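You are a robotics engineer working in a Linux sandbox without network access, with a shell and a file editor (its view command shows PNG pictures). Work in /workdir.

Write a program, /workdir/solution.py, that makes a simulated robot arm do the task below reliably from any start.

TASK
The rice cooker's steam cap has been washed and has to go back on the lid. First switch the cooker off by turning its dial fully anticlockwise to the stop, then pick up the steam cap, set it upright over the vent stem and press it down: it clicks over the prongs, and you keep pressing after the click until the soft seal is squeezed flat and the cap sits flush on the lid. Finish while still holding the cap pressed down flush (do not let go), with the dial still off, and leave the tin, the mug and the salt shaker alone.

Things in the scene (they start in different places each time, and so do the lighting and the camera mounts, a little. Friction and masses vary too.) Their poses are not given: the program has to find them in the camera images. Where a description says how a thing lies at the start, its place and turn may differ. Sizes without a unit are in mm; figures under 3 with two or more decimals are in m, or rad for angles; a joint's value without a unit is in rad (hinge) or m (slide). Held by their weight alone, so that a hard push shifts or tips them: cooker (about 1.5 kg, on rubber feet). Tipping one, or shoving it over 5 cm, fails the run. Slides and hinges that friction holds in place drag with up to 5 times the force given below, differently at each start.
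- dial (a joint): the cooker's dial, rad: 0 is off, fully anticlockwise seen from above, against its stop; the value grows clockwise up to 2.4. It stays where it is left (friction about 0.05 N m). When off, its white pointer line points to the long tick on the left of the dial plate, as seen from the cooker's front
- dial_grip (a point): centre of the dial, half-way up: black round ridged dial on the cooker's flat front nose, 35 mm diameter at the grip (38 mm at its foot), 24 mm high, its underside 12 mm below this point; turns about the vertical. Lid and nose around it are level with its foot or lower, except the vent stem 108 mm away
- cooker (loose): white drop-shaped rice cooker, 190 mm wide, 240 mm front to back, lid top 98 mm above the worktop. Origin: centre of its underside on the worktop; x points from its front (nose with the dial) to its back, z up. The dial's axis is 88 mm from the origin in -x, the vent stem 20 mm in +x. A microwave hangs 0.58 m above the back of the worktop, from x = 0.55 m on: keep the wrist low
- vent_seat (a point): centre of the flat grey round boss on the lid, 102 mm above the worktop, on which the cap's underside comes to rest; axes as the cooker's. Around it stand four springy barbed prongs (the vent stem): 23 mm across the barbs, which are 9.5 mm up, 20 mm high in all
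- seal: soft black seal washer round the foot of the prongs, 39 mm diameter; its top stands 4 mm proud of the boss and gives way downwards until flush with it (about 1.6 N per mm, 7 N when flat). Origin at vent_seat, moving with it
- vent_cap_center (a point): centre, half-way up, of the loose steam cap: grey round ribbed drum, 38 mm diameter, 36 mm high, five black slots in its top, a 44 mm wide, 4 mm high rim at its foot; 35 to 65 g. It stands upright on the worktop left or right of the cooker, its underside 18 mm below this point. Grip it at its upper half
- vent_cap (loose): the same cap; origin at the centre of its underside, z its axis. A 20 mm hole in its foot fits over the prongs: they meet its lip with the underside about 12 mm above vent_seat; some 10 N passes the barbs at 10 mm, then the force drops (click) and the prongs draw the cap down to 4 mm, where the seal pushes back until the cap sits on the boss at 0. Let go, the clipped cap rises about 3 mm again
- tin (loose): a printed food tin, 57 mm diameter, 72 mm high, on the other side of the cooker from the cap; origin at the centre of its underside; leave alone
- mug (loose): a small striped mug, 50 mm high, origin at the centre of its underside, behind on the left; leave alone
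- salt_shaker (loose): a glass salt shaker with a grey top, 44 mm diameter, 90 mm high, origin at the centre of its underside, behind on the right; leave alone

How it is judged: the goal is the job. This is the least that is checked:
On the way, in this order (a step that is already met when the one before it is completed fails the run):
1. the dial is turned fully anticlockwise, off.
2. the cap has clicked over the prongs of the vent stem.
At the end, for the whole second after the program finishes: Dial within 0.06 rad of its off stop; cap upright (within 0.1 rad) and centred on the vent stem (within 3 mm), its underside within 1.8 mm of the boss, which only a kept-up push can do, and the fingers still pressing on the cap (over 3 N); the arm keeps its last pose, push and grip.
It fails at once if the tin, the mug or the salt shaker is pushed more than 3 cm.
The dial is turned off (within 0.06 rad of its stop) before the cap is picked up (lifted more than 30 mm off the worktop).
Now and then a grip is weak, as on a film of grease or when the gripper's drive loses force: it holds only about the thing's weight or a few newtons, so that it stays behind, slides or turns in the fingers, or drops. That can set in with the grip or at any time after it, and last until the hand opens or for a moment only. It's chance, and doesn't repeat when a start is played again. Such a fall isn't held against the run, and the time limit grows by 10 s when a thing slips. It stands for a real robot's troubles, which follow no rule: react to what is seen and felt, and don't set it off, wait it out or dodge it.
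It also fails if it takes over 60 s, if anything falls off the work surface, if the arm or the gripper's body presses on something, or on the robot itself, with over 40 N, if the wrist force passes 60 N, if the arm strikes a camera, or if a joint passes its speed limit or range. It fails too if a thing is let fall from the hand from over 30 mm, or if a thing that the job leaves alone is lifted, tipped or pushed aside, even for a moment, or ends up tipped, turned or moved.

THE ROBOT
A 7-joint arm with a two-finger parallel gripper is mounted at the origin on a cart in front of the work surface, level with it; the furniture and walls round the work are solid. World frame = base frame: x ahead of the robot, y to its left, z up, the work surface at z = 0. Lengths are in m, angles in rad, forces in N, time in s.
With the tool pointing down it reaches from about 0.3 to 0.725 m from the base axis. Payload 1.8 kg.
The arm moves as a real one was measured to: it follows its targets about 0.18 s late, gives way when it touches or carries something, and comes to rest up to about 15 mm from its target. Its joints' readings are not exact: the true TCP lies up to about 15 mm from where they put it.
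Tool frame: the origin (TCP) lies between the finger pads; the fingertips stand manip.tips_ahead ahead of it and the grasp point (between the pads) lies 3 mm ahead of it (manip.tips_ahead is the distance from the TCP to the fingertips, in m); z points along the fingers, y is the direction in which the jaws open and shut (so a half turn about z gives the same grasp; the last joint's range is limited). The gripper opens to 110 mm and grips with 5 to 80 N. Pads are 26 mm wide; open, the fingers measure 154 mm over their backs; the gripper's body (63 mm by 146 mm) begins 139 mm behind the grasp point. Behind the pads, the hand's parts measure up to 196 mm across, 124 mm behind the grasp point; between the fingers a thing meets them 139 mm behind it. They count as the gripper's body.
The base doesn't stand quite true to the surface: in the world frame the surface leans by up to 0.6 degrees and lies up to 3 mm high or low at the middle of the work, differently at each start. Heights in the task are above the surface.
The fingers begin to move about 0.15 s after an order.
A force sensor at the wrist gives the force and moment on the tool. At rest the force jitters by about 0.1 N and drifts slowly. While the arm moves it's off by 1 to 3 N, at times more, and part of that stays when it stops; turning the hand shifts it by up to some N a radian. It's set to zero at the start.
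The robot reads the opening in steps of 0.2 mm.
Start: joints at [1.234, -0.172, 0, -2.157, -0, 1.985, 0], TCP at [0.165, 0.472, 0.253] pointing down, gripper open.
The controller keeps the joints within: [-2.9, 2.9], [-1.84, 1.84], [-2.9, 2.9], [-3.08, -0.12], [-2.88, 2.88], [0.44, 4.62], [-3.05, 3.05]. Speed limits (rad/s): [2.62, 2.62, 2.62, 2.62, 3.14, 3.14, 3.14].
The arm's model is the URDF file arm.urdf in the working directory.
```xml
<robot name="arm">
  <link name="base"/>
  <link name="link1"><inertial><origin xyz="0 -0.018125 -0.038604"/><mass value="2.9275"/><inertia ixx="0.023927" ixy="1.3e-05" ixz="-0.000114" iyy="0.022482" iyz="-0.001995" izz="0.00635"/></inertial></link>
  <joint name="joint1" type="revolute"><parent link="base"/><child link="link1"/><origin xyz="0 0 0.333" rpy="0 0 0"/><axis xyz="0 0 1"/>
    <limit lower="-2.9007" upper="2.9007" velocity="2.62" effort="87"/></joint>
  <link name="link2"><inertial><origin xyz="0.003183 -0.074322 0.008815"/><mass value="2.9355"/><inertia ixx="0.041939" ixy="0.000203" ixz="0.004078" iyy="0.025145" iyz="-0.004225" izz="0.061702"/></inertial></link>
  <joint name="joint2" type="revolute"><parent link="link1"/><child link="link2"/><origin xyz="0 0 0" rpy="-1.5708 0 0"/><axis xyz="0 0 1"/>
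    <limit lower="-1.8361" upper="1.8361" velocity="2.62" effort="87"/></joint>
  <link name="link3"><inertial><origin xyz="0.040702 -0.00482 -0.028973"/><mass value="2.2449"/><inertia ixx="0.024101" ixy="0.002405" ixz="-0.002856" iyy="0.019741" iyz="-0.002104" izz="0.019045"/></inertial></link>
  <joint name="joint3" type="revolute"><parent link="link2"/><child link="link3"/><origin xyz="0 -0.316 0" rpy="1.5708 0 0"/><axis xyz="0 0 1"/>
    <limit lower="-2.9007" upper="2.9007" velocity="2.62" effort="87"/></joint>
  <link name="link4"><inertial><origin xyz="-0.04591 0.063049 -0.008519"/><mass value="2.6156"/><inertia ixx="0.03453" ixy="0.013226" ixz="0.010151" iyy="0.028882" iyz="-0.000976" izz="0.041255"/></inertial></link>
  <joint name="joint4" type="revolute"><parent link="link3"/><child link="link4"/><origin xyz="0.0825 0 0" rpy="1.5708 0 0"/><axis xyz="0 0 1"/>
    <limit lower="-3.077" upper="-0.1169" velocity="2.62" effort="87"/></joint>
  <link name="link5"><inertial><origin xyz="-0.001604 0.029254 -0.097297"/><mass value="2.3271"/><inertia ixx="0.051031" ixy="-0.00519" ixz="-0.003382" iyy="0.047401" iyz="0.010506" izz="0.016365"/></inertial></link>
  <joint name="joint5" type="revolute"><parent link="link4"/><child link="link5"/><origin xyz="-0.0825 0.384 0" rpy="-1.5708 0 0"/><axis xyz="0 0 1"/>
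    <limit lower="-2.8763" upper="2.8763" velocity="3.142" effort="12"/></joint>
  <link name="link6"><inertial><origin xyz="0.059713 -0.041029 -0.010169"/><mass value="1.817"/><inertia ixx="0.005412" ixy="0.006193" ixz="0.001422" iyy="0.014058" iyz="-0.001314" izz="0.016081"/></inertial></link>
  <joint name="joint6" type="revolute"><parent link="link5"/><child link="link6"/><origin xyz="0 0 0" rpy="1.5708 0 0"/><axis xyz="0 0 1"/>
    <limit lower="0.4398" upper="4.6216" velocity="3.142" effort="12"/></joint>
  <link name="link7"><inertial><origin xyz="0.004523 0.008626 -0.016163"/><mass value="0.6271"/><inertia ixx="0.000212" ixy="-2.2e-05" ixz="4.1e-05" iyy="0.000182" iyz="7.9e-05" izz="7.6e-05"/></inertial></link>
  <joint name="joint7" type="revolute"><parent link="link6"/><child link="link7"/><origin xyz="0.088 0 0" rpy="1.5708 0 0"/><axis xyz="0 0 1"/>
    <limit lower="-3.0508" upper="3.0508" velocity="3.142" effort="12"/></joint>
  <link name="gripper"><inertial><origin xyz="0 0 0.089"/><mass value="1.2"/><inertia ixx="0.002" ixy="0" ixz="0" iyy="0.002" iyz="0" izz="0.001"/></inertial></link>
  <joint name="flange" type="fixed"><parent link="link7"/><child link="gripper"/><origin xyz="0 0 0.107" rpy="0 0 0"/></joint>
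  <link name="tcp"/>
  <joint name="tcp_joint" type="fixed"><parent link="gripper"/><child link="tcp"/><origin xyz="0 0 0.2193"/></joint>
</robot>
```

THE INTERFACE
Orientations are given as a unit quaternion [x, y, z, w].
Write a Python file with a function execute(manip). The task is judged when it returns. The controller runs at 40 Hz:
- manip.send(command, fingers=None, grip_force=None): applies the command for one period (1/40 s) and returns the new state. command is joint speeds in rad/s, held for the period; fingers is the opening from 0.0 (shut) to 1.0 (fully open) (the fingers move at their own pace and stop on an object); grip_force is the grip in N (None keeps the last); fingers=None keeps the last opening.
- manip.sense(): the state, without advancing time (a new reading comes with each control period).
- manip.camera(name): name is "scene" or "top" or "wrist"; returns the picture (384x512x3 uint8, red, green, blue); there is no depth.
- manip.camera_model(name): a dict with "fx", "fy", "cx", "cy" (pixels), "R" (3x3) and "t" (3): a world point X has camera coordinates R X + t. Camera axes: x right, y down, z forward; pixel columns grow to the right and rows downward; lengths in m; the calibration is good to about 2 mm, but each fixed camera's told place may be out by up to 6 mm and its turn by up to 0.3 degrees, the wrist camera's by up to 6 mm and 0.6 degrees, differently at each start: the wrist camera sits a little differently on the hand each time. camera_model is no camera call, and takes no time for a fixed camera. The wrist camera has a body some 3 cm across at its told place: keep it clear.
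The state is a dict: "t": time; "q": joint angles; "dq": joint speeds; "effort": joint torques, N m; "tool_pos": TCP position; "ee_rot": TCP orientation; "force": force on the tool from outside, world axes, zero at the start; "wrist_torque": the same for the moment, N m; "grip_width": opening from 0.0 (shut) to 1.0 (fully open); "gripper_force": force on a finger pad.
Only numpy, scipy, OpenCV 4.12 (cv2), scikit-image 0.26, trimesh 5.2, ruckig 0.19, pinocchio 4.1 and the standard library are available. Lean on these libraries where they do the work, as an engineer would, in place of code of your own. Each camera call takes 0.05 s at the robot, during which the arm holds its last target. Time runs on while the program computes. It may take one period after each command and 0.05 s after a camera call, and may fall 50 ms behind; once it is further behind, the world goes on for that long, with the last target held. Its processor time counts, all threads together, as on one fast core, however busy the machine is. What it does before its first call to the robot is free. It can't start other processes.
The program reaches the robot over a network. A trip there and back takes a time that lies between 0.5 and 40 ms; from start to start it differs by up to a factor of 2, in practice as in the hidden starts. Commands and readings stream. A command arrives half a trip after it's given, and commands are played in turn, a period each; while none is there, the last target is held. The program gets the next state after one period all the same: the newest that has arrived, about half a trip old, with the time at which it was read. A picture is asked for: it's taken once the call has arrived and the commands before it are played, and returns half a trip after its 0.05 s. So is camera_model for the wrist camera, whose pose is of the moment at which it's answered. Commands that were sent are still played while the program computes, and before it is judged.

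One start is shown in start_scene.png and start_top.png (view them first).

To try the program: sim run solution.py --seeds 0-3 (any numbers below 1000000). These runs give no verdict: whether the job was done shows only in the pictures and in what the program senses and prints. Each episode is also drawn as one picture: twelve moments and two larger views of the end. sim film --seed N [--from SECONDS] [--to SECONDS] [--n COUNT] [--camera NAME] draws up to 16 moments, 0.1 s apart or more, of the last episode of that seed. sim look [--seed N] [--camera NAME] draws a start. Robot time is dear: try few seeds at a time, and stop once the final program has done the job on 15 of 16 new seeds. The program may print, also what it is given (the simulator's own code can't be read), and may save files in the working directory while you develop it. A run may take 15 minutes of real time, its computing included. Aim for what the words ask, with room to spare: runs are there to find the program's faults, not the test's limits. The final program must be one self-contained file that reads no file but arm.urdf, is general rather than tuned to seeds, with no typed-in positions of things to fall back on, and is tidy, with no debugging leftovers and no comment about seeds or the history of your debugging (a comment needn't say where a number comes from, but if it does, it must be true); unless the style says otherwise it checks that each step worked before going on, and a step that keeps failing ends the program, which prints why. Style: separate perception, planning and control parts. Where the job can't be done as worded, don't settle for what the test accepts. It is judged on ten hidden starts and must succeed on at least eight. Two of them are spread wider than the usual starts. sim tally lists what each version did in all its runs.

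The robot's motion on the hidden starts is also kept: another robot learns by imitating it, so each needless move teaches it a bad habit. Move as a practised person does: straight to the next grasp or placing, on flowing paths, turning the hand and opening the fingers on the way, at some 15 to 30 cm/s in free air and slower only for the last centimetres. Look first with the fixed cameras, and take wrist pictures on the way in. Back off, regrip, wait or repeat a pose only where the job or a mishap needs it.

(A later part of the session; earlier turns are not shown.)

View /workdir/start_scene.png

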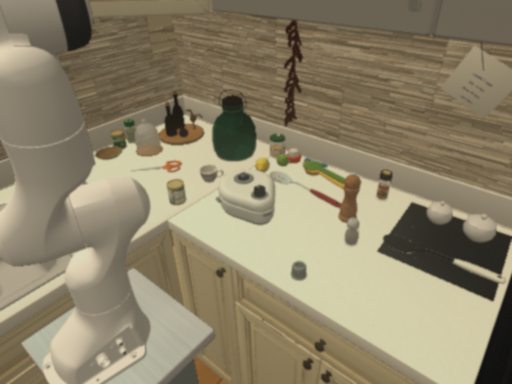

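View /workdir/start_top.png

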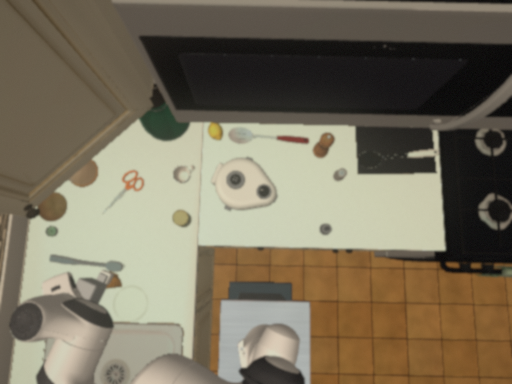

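```bash
cd /workdir && wc -l solution.py && sed -n 1,520p solution.py
```

```bash
cd /workdir && sed -n 520,1100p solution.py
```

```text
1315 solution.py
"""Switch the rice cooker off, then press its steam cap over the vent stem.

Perception: the fixed cameras give the layout; the wrist camera, calibrated against the
            fingers, measures dial, vent and cap by fitting their outlines on the way in.
Planning:   the tool's path is a sum of overlapping smooth strokes, so moves flow into each
            other and every new measurement only adds a small correcting stroke.
Control:    a joint servo makes up for the arm's lag and friction and can add a push.
"""
from dataclasses import dataclass
from functools import cached_property

import cv2
import numpy as np
import pinocchio as pin
import ruckig
from scipy.interpolate import CubicHermiteSpline
from skimage.feature import peak_local_max

cv2.setNumThreads(1)

UP = np.array([0.0, 0.0, 1.0])

# Hand
FULL_OPENING = 0.110
PAD_HALF_WIDTH = 0.013
FINGER_THICKNESS = 0.022
TIPS_AHEAD = 0.022

# Things. A round shape is a list of (radius, height along its axis).
LID_HEIGHT = 0.098
SEAT_HEIGHT = 0.102
STEM_HEIGHT = 0.020
DIAL_HEIGHT = 0.024
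DIAL_TO_VENT = 0.108
DIAL_DIAMETER = 0.035
CAP_HEIGHT = 0.036
CAP_DIAMETER = 0.038
CAP_RIM_RADIUS = 0.022
DIAL_SHAPE = [(0.0274, 0.0), (0.0170, DIAL_HEIGHT)]
BOSS_SHAPE = [(0.03345, -0.004)]
CAP_SHAPE = [(0.0216, 0.0), (0.0216, 0.004), (0.0180, 0.0325)]  # convex outline
CAP_PROFILE = [(0.0216, 0.0), (0.0216, 0.004), (0.0188, 0.004), (0.0183, 0.032), (0.0160, CAP_HEIGHT)]
SLOT_PITCH = 0.00488


class StepFailed(Exception):
    """A step cannot be completed; the message says why."""


class Mishap(StepFailed):
    """The cap is not where it should be, and the job can go on once it is found."""


def wrap(angle):
    return (angle + np.pi) % (2 * np.pi) - np.pi


def bearing(vector):
    return np.arctan2(vector[1], vector[0])


def unit(vector):
    return vector / np.linalg.norm(vector)


def plane_basis(axis):
    """Two unit vectors (rows) across the axis: world x and y when it points up."""
    first = unit(np.cross([0, 1, 0] if abs(axis[1]) < 0.9 else [1, 0, 0], axis))
    return np.array([first, np.cross(axis, first)])


def unit_circle(count):
    angles = np.linspace(0, 2 * np.pi, count, endpoint=False)
    return np.column_stack([np.cos(angles), np.sin(angles)])


def disc_grid(radius, step):
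    grid = np.mgrid[-radius:radius + step / 2:step, -radius:radius + step / 2:step].reshape(2, -1).T
    return grid[np.linalg.norm(grid, axis=1) <= radius]


# ======================================================================================
# Perception
# ======================================================================================

RING = unit_circle(72)
FACE_GRID = disc_grid(0.0155, 0.0006)
STRIPE_WAVES = 2 * np.pi / SLOT_PITCH * RING[:36]
STRIPES = np.exp(1j * FACE_GRID @ STRIPE_WAVES.T)


@dataclass
class Body:
    """Pose of a round thing: the centre of its underside and its axis."""
    foot: np.ndarray
    axis: np.ndarray

    def at(self, height):
        return self.foot + height * self.axis

    def points(self, shape):
        ring = RING @ plane_basis(self.axis)
        return np.vstack([self.at(height) + radius * ring for radius, height in shape])

    @property
    def lean(self):
        return np.arccos(np.clip(self.axis[2], -1, 1))

    def moved(self, frame):
        return Body(frame.act(self.foot), frame.rotation @ self.axis)


class View:
    """A picture, the pose of its camera, and a mask of the pixels that are blocked."""

    def __init__(self, image, model, pose=None, drift=None):
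        self.image = image
        self.drift = pin.SE3.Identity() if drift is None else drift  # the camera's motion during a long exposure
        self.grey = cv2.GaussianBlur(cv2.cvtColor(image, cv2.COLOR_RGB2GRAY).astype(np.float32), (0, 0), 0.7)
        self.blocked = np.zeros(self.grey.shape, np.uint8)
        self.focal = np.array([model["fx"], model["fy"]])
        self.centre = np.array([model["cx"], model["cy"]])
        self.pose = camera_pose(model) if pose is None else pose

    @cached_property
    def grooves(self):
        """The depth of thin dark lines."""
        sharp = cv2.cvtColor(self.image, cv2.COLOR_RGB2GRAY).astype(np.float32)
        return cv2.morphologyEx(cv2.GaussianBlur(sharp, (0, 0), 0.5), cv2.MORPH_BLACKHAT, np.ones((5, 5), np.uint8))

    def project(self, points):
        local = (points - self.pose.translation) @ self.pose.rotation
        return local[..., :2] / local[..., 2:] * self.focal + self.centre

    def smear(self, point):
        """The most by which motion can have blurred a standing point, in pixels."""
        return self.project(self.drift.act(point)) - self.project(point)

    def on_plane(self, pixels, point, normal=UP):
        """Where the pixels' rays meet a plane."""
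        flat = (pixels - self.centre) / self.focal
        rays = np.concatenate([flat, np.ones_like(flat[..., :1])], axis=-1) @ self.pose.rotation.T
        eye = self.pose.translation
        return eye + rays * ((point - eye) @ normal / (rays @ normal))[..., None]

    def sample(self, pixels, layer=None, outside=0):
        maps = np.float32(pixels).reshape(-1, pixels.shape[-2], 2)
        values = cv2.remap(self.grey if layer is None else layer, maps, None, cv2.INTER_LINEAR,
                           borderValue=outside)
        return values.reshape(pixels.shape[:-1])

    def block(self, points, margin=3):
        hull = cv2.convexHull(np.int32(np.round(self.project(points))))
        cv2.fillConvexPoly(self.blocked, hull, 255)
        cv2.polylines(self.blocked, [hull], True, 255, 2 * margin)

    def edge_offsets(self, pixels, normals, reach):
        """Distance along each normal to the sharpest dark-to-light step, and whether there is one."""
        steps = np.arange(-reach - 1, reach + 1.1, 0.5)
        lines = pixels[:, None] + normals[:, None] * steps[:, None]
        values = self.sample(lines)
        slopes = values[:, 2:] - values[:, :-2]
        rows = np.arange(len(pixels))
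        best = slopes[:, 1:-1].argmax(axis=1) + 1
        before, peak, after = (slopes[rows, best + shift] for shift in (-1, 0, 1))
        fine = 0.5 * (before - after) / np.minimum(before - 2 * peak + after, -1e-6)
        clear = self.sample(lines, self.blocked, outside=255)[rows, best + 1] == 0
        sharp = (peak > 0.07 * values[rows, best + 1] + 1) & (abs(fine) <= 0.5)
        return steps[best + 1] + 0.5 * np.clip(fine, -0.5, 0.5), clear & sharp


def camera_pose(model):
    return pin.SE3(np.array(model["R"]), np.array(model["t"])).inverse()


def fit_edges(view, outline, spread, reaches, blur=0.0):
    """Robust Gauss-Newton fit of outline(x) -> (pixels, outward normals) to the picture's edges.

    x starts at zero, with prior standard deviations `spread`; `blur` is each edge's width. Returns x
    and the share of the outline in sight that lies on an edge (zero if too little is in sight).
    """
    spread = np.asarray(spread)
    x, slack = np.zeros(len(spread)), 1 + 0.3 * blur
    for reach in reaches:
        pixels, normals = outline(x)
        offsets, found = view.edge_offsets(pixels, normals, reach)
        jacobian = np.column_stack([np.sum((outline(x + step)[0] - pixels) * normals, axis=1) * 100
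                                    for step in np.diag(spread / 100)])
        change = np.zeros(len(x))
        for tolerance in np.geomspace(reach, 0.4, 6):
            weights = 10 * found / (slack + ((offsets - jacobian @ change) / tolerance) ** 2 / slack) ** 2
            weighted = jacobian.T * weights
            change = np.linalg.solve(weighted @ jacobian + np.eye(len(x)), weighted @ offsets - x / spread)
        x = x + change * spread
    in_sight = view.sample(pixels, view.blocked, outside=255) == 0
    on_edge = found & (abs(offsets - jacobian @ change) < 0.7 * slack)
    return x, np.average(on_edge, weights=in_sight / slack) if in_sight.mean() > 0.35 else 0.0


def match_silhouette(view, shape, body, search):
    """Slide the body's dark silhouette up to `search` pixels: best correlation and the body there."""
    pixels = view.project(body.points(shape))
    low = np.floor(pixels.min(axis=0)).astype(int) - 4
    size = np.ceil(pixels.max(axis=0)).astype(int) + 5 - low
    template = np.zeros(size[::-1], np.uint8)
    rings = np.int32((pixels - low) * 16).reshape(len(shape), -1, 2)
    for i in range(max(len(shape) - 1, 1)):
        cv2.fillConvexPoly(template, cv2.convexHull(np.vstack(rings[i:i + 2])), 255, cv2.LINE_AA, 4)
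    template = cv2.GaussianBlur(np.float32(template), (0, 0), 1.0)
    window = np.mgrid[0:size[1] + 2 * search, 0:size[0] + 2 * search][::-1].transpose(1, 2, 0) + low - search
    patch = view.sample(window)
    hidden = view.sample(window, view.blocked, outside=255) > 0
    if hidden.mean() > 0.7:
        return 0.0, body
    patch[hidden] = np.percentile(patch[~hidden], 70)
    _, score, _, corner = cv2.minMaxLoc(cv2.matchTemplate(-patch, template, cv2.TM_CCOEFF_NORMED))
    foot = view.on_plane(view.project(body.foot) + corner - search, body.foot)
    return score, Body(foot, body.axis)


def outline_pixels(view, shape, body):
    """The body's outermost pixel in each direction of RING."""
    pixels = view.project(body.points(shape))
    return pixels[(RING @ pixels.T).argmax(axis=1)]


def fit_upright(view, shape, foot):
    """Refine an upright body's place on its outline; returns it and how well the outline fits.

    Motion blur eats into a dark outline along the smear, so that share is fitted too.
    """
    blur = abs(RING @ view.smear(foot))

    def outline(x):
        return outline_pixels(view, shape, Body(foot + x[:3], UP)) - x[3] * blur[:, None] * RING, RING

    x, support = fit_edges(view, outline, [0.01, 0.01, 0.01, 0.2], (6, 3, 2), blur)
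    return foot + x[:3], support


def locate_upright(view, shape, guess, search):
    """Foot of an upright round thing within `search` pixels of the guess, or None if not seen."""
    foot = match_silhouette(view, shape, Body(guess, UP), search)[1].foot if search else guess
    foot, support = fit_upright(view, shape, foot)
    return foot if support > 0.7 and abs(foot[2] - guess[2]) < 0.025 else None


def stripe_strengths(weights):
    """How well weights on FACE_GRID match stripes of the slots' pitch, for each of STRIPE_WAVES."""
    return abs(np.einsum("i,ij", weights, STRIPES)) / weights.sum()


def slot_centre(view, cap):
    """Centre of the striped pattern of slots in the cap's top, or None if it isn't there."""
    centre, grid = cap.at(CAP_HEIGHT), FACE_GRID @ plane_basis(cap.axis)
    for _ in range(4):
        depth = view.sample(view.project(centre + grid), view.grooves)
        full_depth = np.percentile(depth, 90)
        if full_depth < 6:
            return None
        weights = np.clip(depth / full_depth - 0.35, 0, 0.4)
        centre = centre + weights @ grid / weights.sum()
    strengths = stripe_strengths(weights)
    at_double_pitch = abs(np.sum(weights * np.exp(0.5j * FACE_GRID @ STRIPE_WAVES[strengths.argmax()]))) / weights.sum()
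    return centre if strengths.max() > 0.36 and at_double_pitch < 0.3 else None  # a lone line matches any pitch


def locate_cap_top(view, cap):
    """Centre of the cap's top in space, its distance taken from the pitch of the slots; or None."""
    centre = slot_centre(view, cap)
    if centre is None:
        return None
    depth = view.sample(view.project(centre + FACE_GRID @ plane_basis(cap.axis)), view.grooves)
    weights = np.clip(depth / np.percentile(depth, 90) - 0.15, 0, None) * (np.linalg.norm(FACE_GRID, axis=1) < 0.014)
    wave = STRIPE_WAVES[stripe_strengths(weights).argmax()]
    design = np.column_stack([FACE_GRID, np.ones(len(FACE_GRID))])
    for _ in range(3):  # Newton steps to the strongest spatial frequency
        phasors = weights * np.exp(1j * FACE_GRID @ wave)
        phasors *= np.exp(-1j * np.angle(phasors.sum()))
        wave = wave - np.linalg.solve(design.T * phasors.real @ design, design.T @ phasors.imag)[:2]
    eye = view.pose.translation
    return eye + (centre - eye) * SLOT_PITCH * np.linalg.norm(wave) / (2 * np.pi)


def locate_held_cap(view, cap):
    """The cap near a guess, or None: its place from its slots, its lean from its outline if that shows."""
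    for reaches in ((10, 5), (4, 2), (2,)):
        top = locate_cap_top(view, cap)
        if top is None:
            return None
        across = plane_basis(cap.axis)

        def swung(x):
            axis = unit(cap.axis + x @ across)
            return Body(top - CAP_HEIGHT * axis, axis)

        x, support = fit_edges(view, lambda x: (outline_pixels(view, CAP_SHAPE, swung(x)), RING), [0.05] * 2, reaches)
        cap = swung(x if support > 0.7 else 0 * x)
    return cap


def axial_slide(view, cap):
    """How far the cap has moved up its axis, by the parallax of its slots; None if they aren't seen."""
    top = slot_centre(view, cap)
    if top is None:
        return None
    expected, raised, seen = view.project(np.array([cap.at(CAP_HEIGHT), cap.at(CAP_HEIGHT + 0.005), top]))
    return 0.005 * (seen - expected) @ (raised - expected) / np.sum((raised - expected) ** 2)


def fallen_poses(spot):
    """The ways in which a fallen cap can rest on a spot: upside down, or on its side."""
    yield Body(spot + CAP_HEIGHT * UP, -UP)
    for direction in unit_circle(36):
        axis = unit(np.array([*direction, -0.1]))
        yield Body(spot + CAP_RIM_RADIUS * UP - CAP_HEIGHT / 2 * axis, axis)


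def search_standing_cap(view, dial, vent):
    """The cap, found by its slots, if it stands on the worktop or on the lid; else None."""
    density = cv2.GaussianBlur(view.grooves * (view.blocked == 0), (0, 0), 5)
    for peak in peak_local_max(density, min_distance=10, threshold_abs=2, num_peaks=12):
        for on_lid in (False, True):
            level = dial[2] + CAP_HEIGHT - (0.0 if on_lid else LID_HEIGHT)
            top = locate_cap_top(view, Body(view.on_plane(1.0 * peak[::-1], level * UP) - CAP_HEIGHT * UP, UP))
            if top is None or not -0.015 < top[2] - level < 0.03 or view.sample(view.project(top[None]), view.blocked):
                continue
            cap = Body(top - CAP_HEIGHT * UP, UP)
            if on_lid and not over_cooker(top, dial, vent):
                continue
            by_boss = on_lid and np.linalg.norm((top - vent)[:2]) < 0.06  # whose grey merges with the cap's
            if by_boss or match_silhouette(view, CAP_PROFILE, cap, 2)[0] > 0.7:
                return cap
    return None


def search_fallen_cap(view, dial, vent, taken):
    """The fallen cap, on the worktop or on the lid, away from the `taken` places (x, y); else None."""
    small = cv2.resize(relative_brightness(view, 81), None, fx=0.5, fy=0.5, interpolation=cv2.INTER_AREA)
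    colour = np.float32(view.image[::2, ::2]) + 1
    colour /= np.median(colour, axis=(0, 1))
    grey = (small < 0.8) & (colour.max(axis=2) < 1.5 * colour.min(axis=2)) & (view.blocked[::2, ::2] == 0)
    depth = cv2.distanceTransform(cv2.morphologyEx(np.uint8(grey), cv2.MORPH_CLOSE, np.ones((3, 3))), cv2.DIST_L2, 3)
    matches = []
    for peak in peak_local_max(depth, min_distance=8, threshold_abs=5, num_peaks=6):
        spot = view.on_plane(2.0 * peak[::-1], dial + CAP_HEIGHT / 2 * UP)
        if min(np.linalg.norm((spot - knob)[:2]) for knob in (dial, vent)) < 0.028:
            continue
        if not over_cooker(spot, dial, vent):
            spot = view.on_plane(2.0 * peak[::-1], dial + (CAP_HEIGHT / 2 - LID_HEIGHT) * UP)
        score, standing = match_silhouette(view, CAP_PROFILE, Body(spot - CAP_HEIGHT / 2 * UP, UP), 12)
        if score > 0.7 and np.count_nonzero(np.linalg.norm(taken - spot[:2], axis=1) < 0.02) < 5:
            matches += [match_silhouette(view, CAP_PROFILE, pose, 7) for pose in fallen_poses(standing.foot)]
    score, cap = max(matches, key=lambda match: match[0], default=(0.0, None))
    return cap if score > 0.87 else None


def over_cooker(point, dial, vent):
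    return any(np.linalg.norm(point[:2] - centre) < radius - 0.01 for centre, radius in cooker_discs(dial, vent))


def cooker_discs(dial, vent):
    """Centres and radii of discs that cover the cooker seen from above."""
    return [(vent[:2] + share * (dial - vent)[:2], 0.105 - 0.066 * share) for share in (0, 0.33, 0.66, 1)]


def dial_angle(view, dial, heading):
    """Clockwise angle of the white pointer from off, or None; `heading` points from dial to vent."""
    points = dial + DIAL_HEIGHT * UP + FACE_GRID @ plane_basis(UP)
    values = view.sample(view.project(points))
    ground = np.median(values)
    weights = np.clip((values - ground) / max(values.max() - ground, 1.0) - 0.4, 0, None)
    if values.max() < 1.25 * ground or np.count_nonzero(weights) < 15:
        return None
    spreads, directions = np.linalg.eigh(np.cov(FACE_GRID.T, aweights=weights))
    if spreads[1] < 8 * spreads[0]:
        return None
    pointer = directions[:, 1] * np.sign(directions[:, 1] @ (weights @ FACE_GRID))
    return wrap(heading + np.pi / 2 - bearing(pointer) - 1.2) + 1.2


def finger_points(opening, side):
    """Corners of one finger in the tool frame."""
    return np.array([[x, side * (opening / 2 + y), z]
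                     for x in (-PAD_HALF_WIDTH, PAD_HALF_WIDTH)
                     for y, z in ((0, TIPS_AHEAD), (0.003, TIPS_AHEAD), (0.023, -0.02), (0.05, -0.1), (0, -0.1))])


def calibrate_mount(image, model, told, opening):
    """The wrist camera's pose in the tool frame, fitted to the fingers' tip and rear edges."""
    view = View(np.dstack([image[..., 2]] * 3), model, told)
    points, along, inward = [], [], []
    for side in (-1, 1):
        tip = [[x, side * opening / 2, TIPS_AHEAD] for x in np.linspace(-0.011, 0.011, 24)]
        rear = [[-PAD_HALF_WIDTH, side * opening / 2, z] for z in np.linspace(0.019, -0.05, 36)]
        points += tip + rear
        along += [[0.001, 0, 0]] * len(tip) + [[0, 0, 0.001]] * len(rear)
        inward += [-side] * (len(tip) + len(rear))
    points = np.array(points)
    tangents = view.project(points + along) - view.project(points)
    normals = tangents[:, ::-1] * [1, -1] / np.linalg.norm(tangents, axis=1, keepdims=True)
    normals *= (np.sign(normals[:, 0]) * inward)[:, None]

    def mount(x):
        return pin.SE3(pin.exp3(x[3:]) @ told.rotation, told.translation + x[:3])

    def outline(x):
        view.pose = mount(x)
        return view.project(points), normals

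    x, support = fit_edges(view, outline, [0.004] * 3 + [0.004] * 3, (16, 8, 3, 2))
    if support < 0.5:
        raise StepFailed("the wrist camera does not show the fingers where they should be")
    return mount(x)


def relative_brightness(view, size=25):
    """Brightness over that of the surroundings: low on small things on the pale worktop or lid."""
    return view.grey / np.maximum(cv2.morphologyEx(view.grey, cv2.MORPH_CLOSE, np.ones((size, size), np.uint8)), 1)


def within_reach(places):
    return (places[:, 0] > 0.25) & (np.linalg.norm(places[:, :2], axis=1) < 0.78)


def dark_spots(top):
    """Pixel centres and areas of the small dark spots within the arm's reach."""
    _, _, stats, centres = cv2.connectedComponentsWithStats(np.uint8(relative_brightness(top) < 0.72))
    places = top.on_plane(centres, 0.05 * UP)
    areas = stats[:, cv2.CC_STAT_AREA]
    keep = (areas > 40) & (areas < 400) & within_reach(places)
    return centres[keep], areas[keep]


def find_cooker(top):
    """Dial foot and vent seat: two dark discs the right distance apart, the dial's the smaller."""
    centres, areas = dark_spots(top)

    def matches(shape, foot_height, seen_height):
        feet = top.on_plane(centres, seen_height * UP) + (foot_height - seen_height) * UP
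        return feet, [match_silhouette(top, shape, Body(foot, UP), 1)[0] for foot in feet]

    dials, dial_scores = matches([(0.024, 0.0), (0.017, DIAL_HEIGHT)], LID_HEIGHT, LID_HEIGHT + 0.008)
    vents, vent_scores = matches([(0.030, 0.0)], SEAT_HEIGHT, SEAT_HEIGHT + 0.002)
    pairs = [(dial_scores[i] + vent_scores[j] - 20 * abs(np.linalg.norm(dials[i] - vents[j]) - DIAL_TO_VENT), i, j)
             for i in range(len(areas)) for j in range(len(areas)) if 90 < areas[i] < areas[j]]
    if not pairs or max(pairs)[0] < 1.5:
        raise StepFailed("the cooker's dial and vent are not in the top picture")
    _, i, j = max(pairs)
    return dials[i], vents[j]


def find_caps(top, scene, dial, vent):
    """The place on the worktop that looks most like the standing cap, then any close rivals."""
    found = []
    for centre in dark_spots(top)[0]:
        foot = top.on_plane(centre, CAP_HEIGHT / 2 * UP) * [1, 1, 0]
        if np.linalg.norm((foot - vent)[:2]) < 0.1 or np.linalg.norm((foot - dial)[:2]) < 0.045:
            continue
        above = match_silhouette(top, CAP_SHAPE, Body(foot, UP), 2)[0]
        aside = match_silhouette(scene, CAP_SHAPE, Body(foot, UP), 5)[0]
        if foot[1] > vent[1]:  # on the left the arm may hide it, and its look-alike, the shaker, is on the right
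            aside = max(aside, 0.93)
        if above > 0.85:
            found.append((above + 0.3 * aside, foot))
    if not found:
        raise StepFailed("the steam cap is not in the top picture")
    found.sort(key=lambda item: -item[0])
    return [foot for score, foot in found if score > found[0][0] - 0.015]


def find_new_spots(top, before):
    """Places within reach where the top picture has darkened in a spot of about the cap's size."""
    darkened = relative_brightness(before) - relative_brightness(top) > 0.2
    _, _, stats, centres = cv2.connectedComponentsWithStats(np.uint8(darkened))
    sizes, areas = stats[:, [cv2.CC_STAT_WIDTH, cv2.CC_STAT_HEIGHT]], stats[:, cv2.CC_STAT_AREA]
    places = top.on_plane(centres, CAP_HEIGHT * UP) * [1, 1, 0]
    keep = (areas > 50) & (sizes.min(axis=1) > 7) & (sizes.max(axis=1) < 19) & within_reach(places)
    return places[keep][np.argsort(-areas[keep])]


def find_clutter(top, dial, vent, cap):
    """Points (x, y) on everything that stands on the worktop besides the cooker and the cap."""
    mask = cv2.morphologyEx(np.uint8(relative_brightness(top) < 0.85), cv2.MORPH_OPEN, np.ones((2, 2), np.uint8))
    points = top.on_plane(2.0 * np.argwhere(mask[::2, ::2])[:, ::-1], 0.03 * UP)[:, :2]
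    for place, radius in ((dial, 0.05), (vent, 0.11), (cap, 0.036)):
        points = points[np.linalg.norm(points - place[:2], axis=1) > radius]
    return points


# ======================================================================================
# Planning
# ======================================================================================

X, Y, Z, YAW, PITCH = range(5)  # a tool pose: TCP, heading of the tool's x, lean about the jaw axis
XY, XYZ = [X, Y], [X, Y, Z]

FREE_SPEED = 0.30
CRUISE_HEIGHT = 0.165  # TCP above the worktop: the fingertips clear the cooker
CEILING = 0.176  # the highest TCP that keeps the wrist under the microwave
MICROWAVE_FROM = 0.49  # the TCP's x at which the wrist comes under it
COOKER_TOP = 0.123
CLUTTER_TOP = 0.10
WRIST_TURN_LIMIT = 2.3


def tool_frame(pose):
    rotation = pin.rpy.rpyToMatrix(np.pi, pose[PITCH], pose[YAW])
    return pin.SE3(rotation, np.array(pose[:3]))


class Stroke:
    """A jerk-limited rest-to-rest displacement of the tool pose."""
    LEVER = np.array([1, 1, 1, 0.17, 0.25])  # m per rad, to pace turns

    def __init__(self, change, start, speed=FREE_SPEED, duration=0.0):
        self.change, self.start = change, start
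        self.length = max(np.linalg.norm(change * self.LEVER), 1e-6)
        limits = ruckig.InputParameter(1)
        limits.target_position = [self.length]
```

```text
        limits.target_position = [self.length]
        limits.max_velocity, limits.max_acceleration, limits.max_jerk = [speed], [0.9], [4.0]
        self.profile = ruckig.Trajectory(1)
        ruckig.Ruckig(1).calculate(limits, self.profile)
        self.duration = max(self.profile.duration, duration)

    @property
    def end(self):
        return self.start + self.duration

    def at(self, time):
        share = min(max((time - self.start) / self.duration, 0.0), 1.0)
        return self.change * (self.profile.at_time(share * self.profile.duration)[0][0] / self.length)


class Path:
    """The tool pose over time: a base pose plus overlapping strokes."""

    def __init__(self, pose):
        self.base, self.strokes = np.array(pose, float), []

    def at(self, time):
        return self.base + sum(stroke.at(time) for stroke in self.strokes)

    @property
    def goal(self):
        return self.base + sum(stroke.change for stroke in self.strokes)

    @property
    def end(self):
        return max((stroke.end for stroke in self.strokes), default=0.0)

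    def add(self, axes, goal, start, **pace):
        change = np.zeros(5)
        change[axes] = goal - self.goal[axes]
        self.strokes.append(Stroke(change, start, **pace))
        return self.strokes[-1]

    def forget(self, time):
        """Fold the strokes that were over by then into the base pose."""
        self.base = self.base + sum(stroke.change for stroke in self.strokes if stroke.end < time)
        self.strokes = [stroke for stroke in self.strokes if stroke.end >= time]


class Obstacles:
    """Points (x, y, top) of the cooker and of the clutter around a place for the cap."""
    # Balls (x, y, z, radius) in the tool frame that cover fingers, gripper body, camera and wrist.
    HAND = np.array([[0, y, z, radius] for side in (-1, 1) for y, z, radius in (
        (side * 0.036, -0.01, 0.016), (side * 0.044, -0.06, 0.02), (side * 0.065, -0.12, 0.035),
        (side * 0.04, -0.17, 0.045))] + [[0.07, 0, -0.2, 0.03], [0, 0, -0.25, 0.07], [0, 0, -0.33, 0.1]])

    def __init__(self, clutter, cap, dial, vent, reach=0.25):
        self.worktop = dial[Z] - LID_HEIGHT
        self.clutter = clutter[np.linalg.norm(clutter - cap[:2], axis=1) < reach]
        ring = unit_circle(48)
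        cooker = np.vstack([centre + radius * ring for centre, radius in cooker_discs(dial, vent)])
        knobs = np.vstack([place[:2] + radius * ring[::4] for place, radius in ((dial, 0.019), (vent, 0.012))])
        groups = [(self.clutter, CLUTTER_TOP), (cooker, LID_HEIGHT), (knobs, COOKER_TOP)]
        points = np.vstack([np.column_stack([xy, np.full(len(xy), self.worktop + top)]) for xy, top in groups])
        self.points = points[points[:, Z] > dial[Z] + 0.01] if cap[Z] > LID_HEIGHT / 2 else points

    @staticmethod
    def box_gaps(points, pose, half_size):
        """Horizontal distances from points to a rectangle centred on the tool, negative inside it."""
        cos, sin = np.cos(pose[YAW]), np.sin(pose[YAW])
        beyond = abs((points[:, :2] - pose[:2]) @ np.array([[cos, -sin], [sin, cos]])) - half_size
        return np.linalg.norm(np.maximum(beyond, 0), axis=1) + np.minimum(beyond.max(axis=1), 0)

    def finger_gap(self, pose, opening, below=TIPS_AHEAD):
        """Room round the upright fingers and whatever hangs `below` the TCP."""
        beside = self.box_gaps(self.points, pose, [CAP_RIM_RADIUS, opening / 2 + FINGER_THICKNESS])
        return np.maximum(beside, 2 * (pose[Z] - below - self.points[:, Z])).min()

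    def body_gap(self, pose):
        """Room round the gripper's body, should any of the clutter be tall."""
        return self.box_gaps(self.clutter, pose, [0.032, 0.098]).min(initial=1.0)

    def hand_gap(self, pose):
        """Room round the whole hand, however it leans. The back of the worktop counts as occupied."""
        frame = tool_frame(pose)
        centres, radii = self.HAND[:, :3] @ frame.rotation.T + frame.translation, self.HAND[:, 3]
        offsets = centres[:, None] - self.points
        offsets[..., 2] = np.maximum(offsets[..., 2], 0)
        to_back = max(0.58, pose[X] + 0.02) + 0.1 - centres[:, X]
        to_worktop = np.where(self.HAND[:, Z] < -0.1, centres[:, Z] - self.worktop, np.inf)
        return (np.min([np.linalg.norm(offsets, axis=2).min(axis=1), to_back, to_worktop], axis=0) - radii).min()


def choose_grasp_yaw(obstacles, cap, opening, yaw_now):
    """The jaw heading nearest the present one that leaves room round the hand."""
    def cost(yaw):
        pose = np.array([*cap, yaw, 0.0])
        return (abs(yaw - yaw_now) + 150 * max(0.035 - obstacles.finger_gap(pose, opening), 0)
                + 20 * max(0.03 - obstacles.body_gap(pose), 0))

    middle = bearing(cap)
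    yaws = middle + np.linspace(-WRIST_TURN_LIMIT, WRIST_TURN_LIMIT, 47)
    return min([*yaws, np.clip(yaw_now, yaws[0], yaws[-1])], key=cost)


def delay_until_clear(path, stroke, latest, gap):
    """Put the stroke off, at most until `latest`, until the hand passes everything with room."""
    wanted = min(0.025, gap(path.at(stroke.start)) - 0.002, gap(path.goal) - 0.002)
    while stroke.start < latest:
        if all(gap(path.at(time)) >= wanted for time in np.arange(stroke.start, stroke.end, 0.08)):
            return
        stroke.start += 0.1


def plan_turnover(kinematics, obstacles, cap, place, pose_now, q_now):
    """Grasp and release poses that give a fallen cap a quarter turn towards upright at a free place.

    If the hand has no room to lean where the cap lies, they just lay it there in a better direction.
    """
    def travel(start, goal, q):
        """Joint angles after flying from over one pose to over the next and going down, or None."""
        above = [np.array([*pose[:2], CRUISE_HEIGHT, *pose[3:]]) for pose in (start, goal)]
        for pose in np.vstack([np.linspace(start, above[0], 3), np.linspace(*above, 10), np.linspace(above[1], goal, 3)]):
            q, before = kinematics.solve(pose, q), q
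            if not kinematics.comfortable(q) or abs(q - before).max() > 0.7:
                return None
        return q

    def options(poses):
        gaps = np.array([obstacles.hand_gap(pose) for pose in poses])
        return [(min(gap, 0.04), pose) for gap, pose in zip(gaps, poses) if gap > 0.003]

    def room_for_next_turn(grasp, release):
        axis = tool_frame(release).rotation @ tool_frame(grasp).rotation.T @ cap.axis
        return 0.04 if axis[Z] > 0.7 else min(obstacles.hand_gap(np.array([*release[XYZ], bearing(axis), 0.7])), 0.04)

    lying = cap.lean < 2.5
    grip = cap.at(0.030) + 0.009 * UP if lying else cap.at(0.002)
    headings = [bearing(cap.axis)] if lying else np.arange(0, 2 * np.pi, np.pi / 4)
    grasps = options([np.array([*grip, pose_now[YAW] + wrap(heading + flip - pose_now[YAW]), sign * lean])
                      for heading in headings for flip, sign in ((0, 1), (np.pi, -1)) for lean in (0.85, 0.6, 0.0)])
    plans = []
    for grasp_gap, grasp in grasps:
        quarter = np.sign(grasp[PITCH]) * (cap.lean if lying else np.pi / 2)
        releases = options([np.array([*place[:2], place[Z] + 0.03, grasp[YAW] + turn, grasp[PITCH] - quarter])
                            for turn in np.linspace(-np.pi, np.pi, 13)])
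        for release_gap, release in releases:
            effort = abs(release[YAW] - grasp[YAW]) + abs(grasp[YAW] - pose_now[YAW]) + 4 * abs(release[PITCH])
            room = grasp_gap + release_gap + 2 * room_for_next_turn(grasp, release)
            plans.append((effort + (0 if quarter else 30) - 100 * room, grasp, release))
    for _, grasp, release in sorted(plans, key=lambda plan: plan[0]):
        q = travel(pose_now, grasp, q_now)
        if q is not None and travel(grasp, release, q) is not None:
            return grasp, release
    raise StepFailed("the cap has fallen over where the hand has no room to stand it up")


# ======================================================================================
# Control
# ======================================================================================

PERIOD = 0.025


class Kinematics:
    """The arm's model. Joint 3 stays at zero, which keeps the elbow up."""
    MOVING = [0, 1, 3, 4, 5, 6]

    def __init__(self):
        self.model = pin.buildModelFromUrdf("arm.urdf")
        self.model.armature[:] = 0.05
        self.data = self.model.createData()
        self.tcp, self.flange = self.model.getFrameId("tcp"), self.model.getFrameId("gripper")

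    def frame(self, q):
        pin.framesForwardKinematics(self.model, self.data, q)
        return self.data.oMf[self.tcp].copy()

    def jacobian(self, q, frame):
        return pin.computeFrameJacobian(self.model, self.data, q, frame, pin.LOCAL_WORLD_ALIGNED)

    def inertia(self, q):
        upper = np.triu(pin.crba(self.model, self.data, q))
        return upper + np.triu(upper, 1).T

    def comfortable(self, q):
        """Well inside the joint ranges, and short of the straight-wrist singularity."""
        inside = (q > self.model.lowerPositionLimit + 0.15) & (q < self.model.upperPositionLimit - 0.15)
        return inside.all() and q[5] < 2.9

    def solve(self, pose, seed, rounds=3):
        goal, q = tool_frame(pose), seed.copy()
        for _ in range(rounds):
            frame = self.frame(q)
            error = np.concatenate([goal.translation - frame.translation, pin.log3(goal.rotation @ frame.rotation.T)])
            jacobian = self.jacobian(q, self.tcp)[:, self.MOVING]
            q[self.MOVING] += np.linalg.solve(jacobian.T @ jacobian + 1e-5 * np.eye(6), jacobian.T @ error)
        return q


class Arm:
    """Follows a Path, works the fingers and takes wrist pictures."""
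    # The arm follows its target like springs and dampers, at the joints and at the flange.
    JOINT_STIFFNESS = np.diag([40.0, 30, 50, 25, 35, 25, 10])
    JOINT_DAMPING = np.diag([6.5, 7, 6, 6.5, 3, 3, 1.7])
    FLANGE_STIFFNESS = np.array([400.0] * 3 + [15] * 3)
    FLANGE_DAMPING = np.array([37.0] * 3 + [2] * 3)
    FRICTION = np.array([0.45, 0.7, 0.5, 0.7, 0.4, 0.33, 0.35])
    DELAY = 0.11
    GAIN, INTEGRAL_GAIN = 0.8, 2.5
    MAX_COMMAND = 2.2
    MAX_FORCE = 40.0
    EXPOSURE = 0.035

    def __init__(self, manip, kinematics):
        self.manip, self.kinematics = manip, kinematics
        self.lens = manip.camera_model("wrist")
        image = manip.camera("wrist")
        self.state = manip.sense()
        self.clock = self.state["t"]
        told = self.frame.inverse() * camera_pose(self.lens)
        self.mount = calibrate_mount(image, self.lens, told, self.opening)
        self.target = np.array(self.state["q"])
        self.reference = self.target * [1, 1, 0, 1, 1, 1, 1]
        self.path = Path([*self.position, bearing(self.frame.rotation[:, 0]), 0.0])
        self.trim = np.zeros(7)
        self.touching = False  # in contact, position errors are not integrated
        self.push = np.zeros(3)
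        self.blend, self.restarted = np.zeros(7), False
        self.fingers = self.grip_force = None
        self.load = 0.0

    @property
    def frame(self):
        return self.kinematics.frame(np.array(self.state["q"]))

    @property
    def position(self):
        return np.array(self.state["tool_pos"])

    @property
    def velocity(self):
        return self.kinematics.jacobian(np.array(self.state["q"]), self.kinematics.tcp)[:3] @ self.state["dq"]

    @property
    def force(self):
        return np.array(self.state["force"])

    @property
    def twist(self):
        """Moment on the tool about the vertical."""
        return self.state["wrist_torque"][2]

    @property
    def opening(self):
        return self.state["grip_width"] * FULL_OPENING

    @property
    def soon(self):
        """The earliest time at which a new stroke can begin smoothly."""
        return self.clock + self.DELAY + PERIOD

    def move(self, axes, goal, start=0.0, **pace):
        return self.path.add(axes, goal, max(start, self.soon), **pace)

    def restart(self, pose):
        """Drop the path for a fixed pose; the joint targets blend over to it."""
        self.path, self.restarted = Path(pose), True

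    def brake(self):
        """Come to rest a little further along the path."""
        self.restart(self.path.at(self.soon))

    def settle(self):
        """Stop straining against a contact: stay where the tool is."""
        pose = self.path.at(self.state["t"])
        pose[XYZ] = self.position
        pose[YAW] += wrap(bearing(self.frame.rotation[:, 1]) + np.pi / 2 - pose[YAW])
        self.restart(pose)
        self.touching, self.push = False, np.zeros(3)

    def set_fingers(self, opening, force=None):
        self.fingers, self.grip_force = opening / FULL_OPENING, force

    def feedforward(self):
        """The joint target at which the arm's springs drive it along the path and give the push."""
        model, span = self.kinematics, 2 * PERIOD
        before, q, after = (model.solve(self.path.at(self.clock + self.DELAY + shift), self.reference)
                            for shift in (-span, 0.0, span))
        speed, acceleration = (after - before) / (2 * span), (before - 2 * q + after) / span ** 2
        flange = model.jacobian(q, model.flange)
        torque = (model.inertia(q) @ acceleration + self.FRICTION * np.tanh(speed / 0.02)
                  + (self.JOINT_DAMPING + flange.T * self.FLANGE_DAMPING @ flange) @ speed
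                  + model.jacobian(q, model.tcp)[:3].T @ self.push)
        return q + np.linalg.solve(self.JOINT_STIFFNESS + flange.T * self.FLANGE_STIFFNESS @ flange, torque)

    def step(self):
        self.path.forget(self.state["t"] - 0.1)
        self.reference = self.kinematics.solve(self.path.at(self.state["t"]), self.reference)
        error = self.reference - self.state["q"]
        if not self.touching:
            self.trim = np.clip(self.trim + self.INTEGRAL_GAIN * PERIOD * np.clip(error, -0.005, 0.005), -0.04, 0.04)
        change = self.feedforward() + self.GAIN * error + self.trim - self.target
        self.blend = 0.75 * (change if self.restarted else self.blend)
        self.restarted = False
        command = (change - self.blend) / PERIOD
        command /= max(abs(command).max() / self.MAX_COMMAND, 1.0)
        self.target = self.target + command * PERIOD
        self.state = self.manip.send(command, fingers=self.fingers, grip_force=self.grip_force)
        self.clock = max(self.clock + PERIOD, self.state["t"])
        self.load += 0.4 * (np.linalg.norm(self.force) - self.load)
        if self.load > self.MAX_FORCE:
            raise StepFailed("the hand has run into something")

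    def run(self, until, stop=lambda: False):
        """Follow the path until a time; True if `stop` ended it sooner."""
        while self.clock < until:
            if stop():
                return True
            self.step()
        return False

    def look(self):
        """A wrist picture with the fingers masked, and the tool frame at the moment it was taken."""
        before = self.state
        image = self.manip.camera("wrist")
        self.state = after = self.manip.sense()
        self.clock = max(self.clock, after["t"])
        q = np.array(after["q"])
        if after["t"] > before["t"]:
            motion = CubicHermiteSpline([before["t"], after["t"]], [before["q"], q], [before["dq"], after["dq"]])
            q = motion(max(after["t"] - 0.05, before["t"]))
        tool = self.kinematics.frame(q)
        drift = self.kinematics.frame(q + self.EXPOSURE * np.array(before["dq"])) * tool.inverse()
        view = View(image, self.lens, tool * self.mount, drift)
        for side in (-1, 1):
            view.block(finger_points(self.opening, side) @ tool.rotation.T + tool.translation)
        return view, tool


# ======================================================================================
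# The job
# ======================================================================================

APPROACH_OPENING = 0.066
DIAL_GRIP_FORCE = 30.0
CAP_GRIP_FORCE = 45.0
# Heights of the TCP above the thing's underside
DIAL_GRIP_HEIGHT = 0.005 + TIPS_AHEAD
DIAL_HOVER = DIAL_HEIGHT + 0.014 + TIPS_AHEAD
CAP_GRIP_HEIGHT = 0.006 + TIPS_AHEAD
CAP_HOVER = CAP_HEIGHT + 0.018 + TIPS_AHEAD
# Heights of the cap's underside above the seat
CARRY_HEIGHT = STEM_HEIGHT + 0.012
LIP_HEIGHT = 0.012
SEATED_WITHIN = 0.004  # well below the barbs, from where the press force squeezes the seal flat
STOP_MOMENT = 0.34  # above the dial's drag, below what twists the cooker
PRESS_FORCE = 18.0
TRIES = 4


class Job:
    """The steps of the job. Places are kept in the frame of the arm's joint readings."""

    def __init__(self, manip):
        kinematics = Kinematics()
        self.manip = manip
        self.first_top, scene = self.fixed_view("top"), self.fixed_view("scene")
        self.dial, self.vent = find_cooker(self.first_top)
        self.cap_places = find_caps(self.first_top, scene, self.dial, self.vent)
        self.clutter = find_clutter(self.first_top, self.dial, self.vent, self.cap_places[0])
        self.arm = Arm(manip, kinematics)
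        self.surveyed_dial = self.dial
        self.heading = bearing(self.vent - self.dial)
        self.home = None  # a free place on the worktop: where the cap stood
        self.held = None  # the cap's pose in the tool frame
        self.rest_force = np.zeros(3)

    def run(self):
        self.switch_off()
        self.home = self.cap_places[0] + self.offset
        place = self.home
        for tries_left in reversed(range(TRIES + 1)):
            try:
                if self.on_stem(place):
                    self.regrip_on_stem()
                else:
                    self.pick_cap(place)
                    self.carry_cap()
                    self.lower_onto_stem()
                return self.press_cap()
            except Mishap as mishap:
                if not tries_left:
                    raise
                print(f"Recovering: {mishap}.")
                place = self.recover_cap()

    # ---- shared moves

    @property
    def offset(self):
        """From the fixed cameras' frame to that of the joint readings."""
        return self.dial - self.surveyed_dial

    @property
    def cruise_height(self):
        return CRUISE_HEIGHT + self.offset[Z]

    def fixed_view(self, name):
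        return View(self.manip.camera(name), self.manip.camera_model(name))

    def distance_to(self, point):
        return np.linalg.norm((self.arm.position - point[:3])[:2])

    def obstacles(self, place, **extent):
        return Obstacles(self.clutter + self.offset[:2], place, self.dial, self.vent, **extent)

    def fly_to(self, pose):
        """Rise to cruising height and cross to above a pose."""
        arm = self.arm
        rise = arm.move([Z], self.cruise_height)
        arm.run(arm.move(XY + [YAW, PITCH], pose[XY + [YAW, PITCH]], start=rise.end - 0.25).end - 0.15)

    def grasp(self, position, width, force):
        """Line up, go down and shut the fingers; True if they stop on something of about this width."""
        arm = self.arm
        error = np.linalg.norm((arm.path.goal[:3] - position)[:2])
        align = arm.move(XY, position[:2])
        descent = arm.move([Z], position[Z], start=align.end - 0.15 if error > 0.008 else 0.0, speed=0.12)
        rest = arm.force
        if arm.run(descent.end - 0.2, lambda: (arm.force - rest)[Z] > 9):
            arm.settle()
            arm.run(arm.move([Z], arm.position[Z] + 0.02).end)
            return False
        arm.set_fingers(0.0, force)
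        arm.run(arm.clock + 0.25)
        arm.run(arm.clock + 0.8, lambda: arm.opening < width - 0.008
                or arm.opening < width + 0.003 and arm.state["gripper_force"] > 0.6 * force)
        return abs(arm.opening - width) < 0.008

    def release(self, width):
        arm = self.arm
        arm.set_fingers(APPROACH_OPENING)
        arm.run(arm.clock + 1.0, lambda: arm.opening > width)
        self.held = None

    # ---- the dial

    def look_at_cooker(self, search):
        """Update the dial's and the vent's places; returns the dial's angle if it can be read."""
        view, _ = self.arm.look()
        dial = locate_upright(view, DIAL_SHAPE, self.dial, search)
        if dial is None:
            return None
        self.vent, self.dial = self.vent + dial - self.dial, dial
        vent = locate_upright(view, BOSS_SHAPE, self.vent, 0)
        if vent is not None:
            self.vent, self.heading = vent, bearing(vent - dial)
        return dial_angle(view, dial, self.heading)

    def read_dial(self, search):
        for _ in range(TRIES):
            angle = self.look_at_cooker(search)
            if angle is not None:
                return angle
            self.arm.run(self.arm.clock + 0.2)
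        raise StepFailed("the dial and its pointer are not in the wrist picture")

    def reach_dial(self):
        """Fly in to just above the dial; returns its angle."""
        arm = self.arm
        arm.set_fingers(APPROACH_OPENING)
        travel = arm.move(XY, self.dial[:2])
        arm.move([YAW], bearing(self.dial) - 0.3, duration=0.8 * travel.duration)
        in_the_open = np.clip((MICROWAVE_FROM - arm.position[X]) / travel.change[X], 0.3, 0.85)
        arm.move([Z], CRUISE_HEIGHT + 0.004, duration=in_the_open * travel.duration)
        arm.run(travel.end, lambda: self.distance_to(self.dial) < 0.14)
        self.look_at_cooker(45)
        seen = self.offset.any()
        if seen:
            arm.move(XYZ, self.dial + DIAL_HOVER * UP, duration=0.5)
        arm.run(travel.end - 0.15)
        return self.read_dial(20 if seen else 45)

    def turn_to_stop(self, angle):
        """Turn briskly to just short of off, then creep on; True if the stop was felt."""
        arm = self.arm
        arm.touching = True
        start, room = arm.path.goal[YAW], arm.reference[6] + 2.95
        sweep = arm.move([YAW], start + np.clip(angle - 0.17, 0.0, room - 0.35), speed=0.27)
        creep = arm.move([YAW], arm.path.goal[YAW] + 0.35, start=sweep.end - 0.35, speed=0.05)
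        arm.run(sweep.start - PERIOD)
        rest = arm.twist

        def at_stop():
            near = arm.path.at(arm.clock)[YAW] > start + angle - 0.1
            return rest - arm.twist > STOP_MOMENT * (1 if near else 2)

        felt = arm.run(creep.end, at_stop)
        arm.settle()
        return felt

    def switch_off(self):
        arm = self.arm
        angle = self.reach_dial()
        for _ in range(TRIES):
            if not self.grasp(self.dial + DIAL_GRIP_HEIGHT * UP, DIAL_DIAMETER, DIAL_GRIP_FORCE):
                self.release(DIAL_DIAMETER + 0.015)
                arm.run(arm.move([Z], self.dial[Z] + DIAL_HOVER).end)
                angle = self.read_dial(30)
                continue
            felt = self.turn_to_stop(angle)
            arm.set_fingers(APPROACH_OPENING)
            arm.run(arm.clock + 2 * PERIOD)
            angle = self.read_dial(0)
            if angle < (0.04 if felt else 0.02):
                return self.release(DIAL_DIAMETER)
            print(f"Recovering: the dial is still {angle:.2f} rad from off.")
            self.release(DIAL_DIAMETER + 0.015)
            unwound = bearing(self.dial) + WRIST_TURN_LIMIT - angle
            arm.run(arm.move([YAW], min(arm.path.goal[YAW], unwound)).end - 0.15)
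        raise StepFailed("the dial will not turn to off")

    # ---- picking the cap up

    def look_at_cap(self, guess):
        """The standing cap's place by its outline and by its slots; each is None if not seen."""
        view, _ = self.arm.look()
        foot = locate_upright(view, CAP_SHAPE, guess, 30)
        likeliest = match_silhouette(view, CAP_SHAPE, Body(guess, UP), 30)[1] if foot is None else Body(foot, UP)
        top = locate_cap_top(view, likeliest)
        return foot, None if top is None else top - CAP_HEIGHT * UP

    def reach_cap(self, cap):
        """Arc over to just above the standing cap; returns its place as seen on the way."""
        arm = self.arm
        obstacles = self.obstacles(cap)
        yaw = choose_grasp_yaw(obstacles, cap, APPROACH_OPENING, arm.path.goal[YAW])
        if self.distance_to(cap) < 0.02 and abs(yaw - arm.path.goal[YAW]) < 0.3:
            arm.run(arm.move(XYZ + [YAW, PITCH], [*(cap + CAP_HOVER * UP), yaw, 0.0]).end - 0.2)
            return cap
        rise = arm.move([Z], max(self.cruise_height, min(cap[Z] + CAP_HOVER, CEILING + self.offset[Z])))
        travel = arm.move(XY + [YAW, PITCH], [*cap[:2], yaw, 0.0], start=rise.end - 0.3)
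        descent = arm.move([Z], min(cap[Z] + CAP_HOVER, arm.path.goal[Z]), start=max(travel.end - 0.9, rise.end), speed=0.2)
        delay_until_clear(arm.path, descent, travel.end, lambda pose: obstacles.finger_gap(pose, APPROACH_OPENING))
        arm.run(travel.start)
        arm.run(travel.end, lambda: self.distance_to(cap) < 0.055)
        seen, _ = self.look_at_cap(cap)
        if seen is not None:
            cap = np.array([*seen[:2], cap[Z]])
            arm.move(XY, cap[:2], duration=0.4)
        arm.run(max(travel.end - 0.1, descent.end - 0.3))
        return cap

    def confirm_cap(self, guess):
        for _ in range(2):
            _, cap = self.look_at_cap(guess)
            if cap is not None and abs(cap[Z] - guess[Z]) < 0.02:
                return cap
            self.arm.run(self.arm.path.end)
        raise Mishap("the cap is not standing where it was expected")

    def pick_cap(self, place):
        arm = self.arm
        if len(self.cap_places) > 1:  # it may be something taller: make sure before going down
            self.fly_to(np.array([*place, arm.path.goal[YAW], 0.0]))
            place = self.confirm_cap(place)
        cap = self.confirm_cap(self.reach_cap(place))
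        if not self.grasp(cap + CAP_GRIP_HEIGHT * UP, CAP_DIAMETER, CAP_GRIP_FORCE):
            raise Mishap("the fingers did not shut on the cap")
        if cap[Z] < LID_HEIGHT / 2:
            self.home = cap
        self.held = Body(cap, UP).moved(arm.frame.inverse())
        self.held.foot[Y] = 0.0

    # ---- carrying it

    def hand_empty(self):
        return self.arm.opening < CAP_DIAMETER - 0.012

    def carry(self, until, stop=lambda: False):
        self.arm.run(until, lambda: self.hand_empty() or stop())
        if self.hand_empty():
            raise Mishap("the cap has slipped out of the fingers")

    def placing_pose(self, foot):
```

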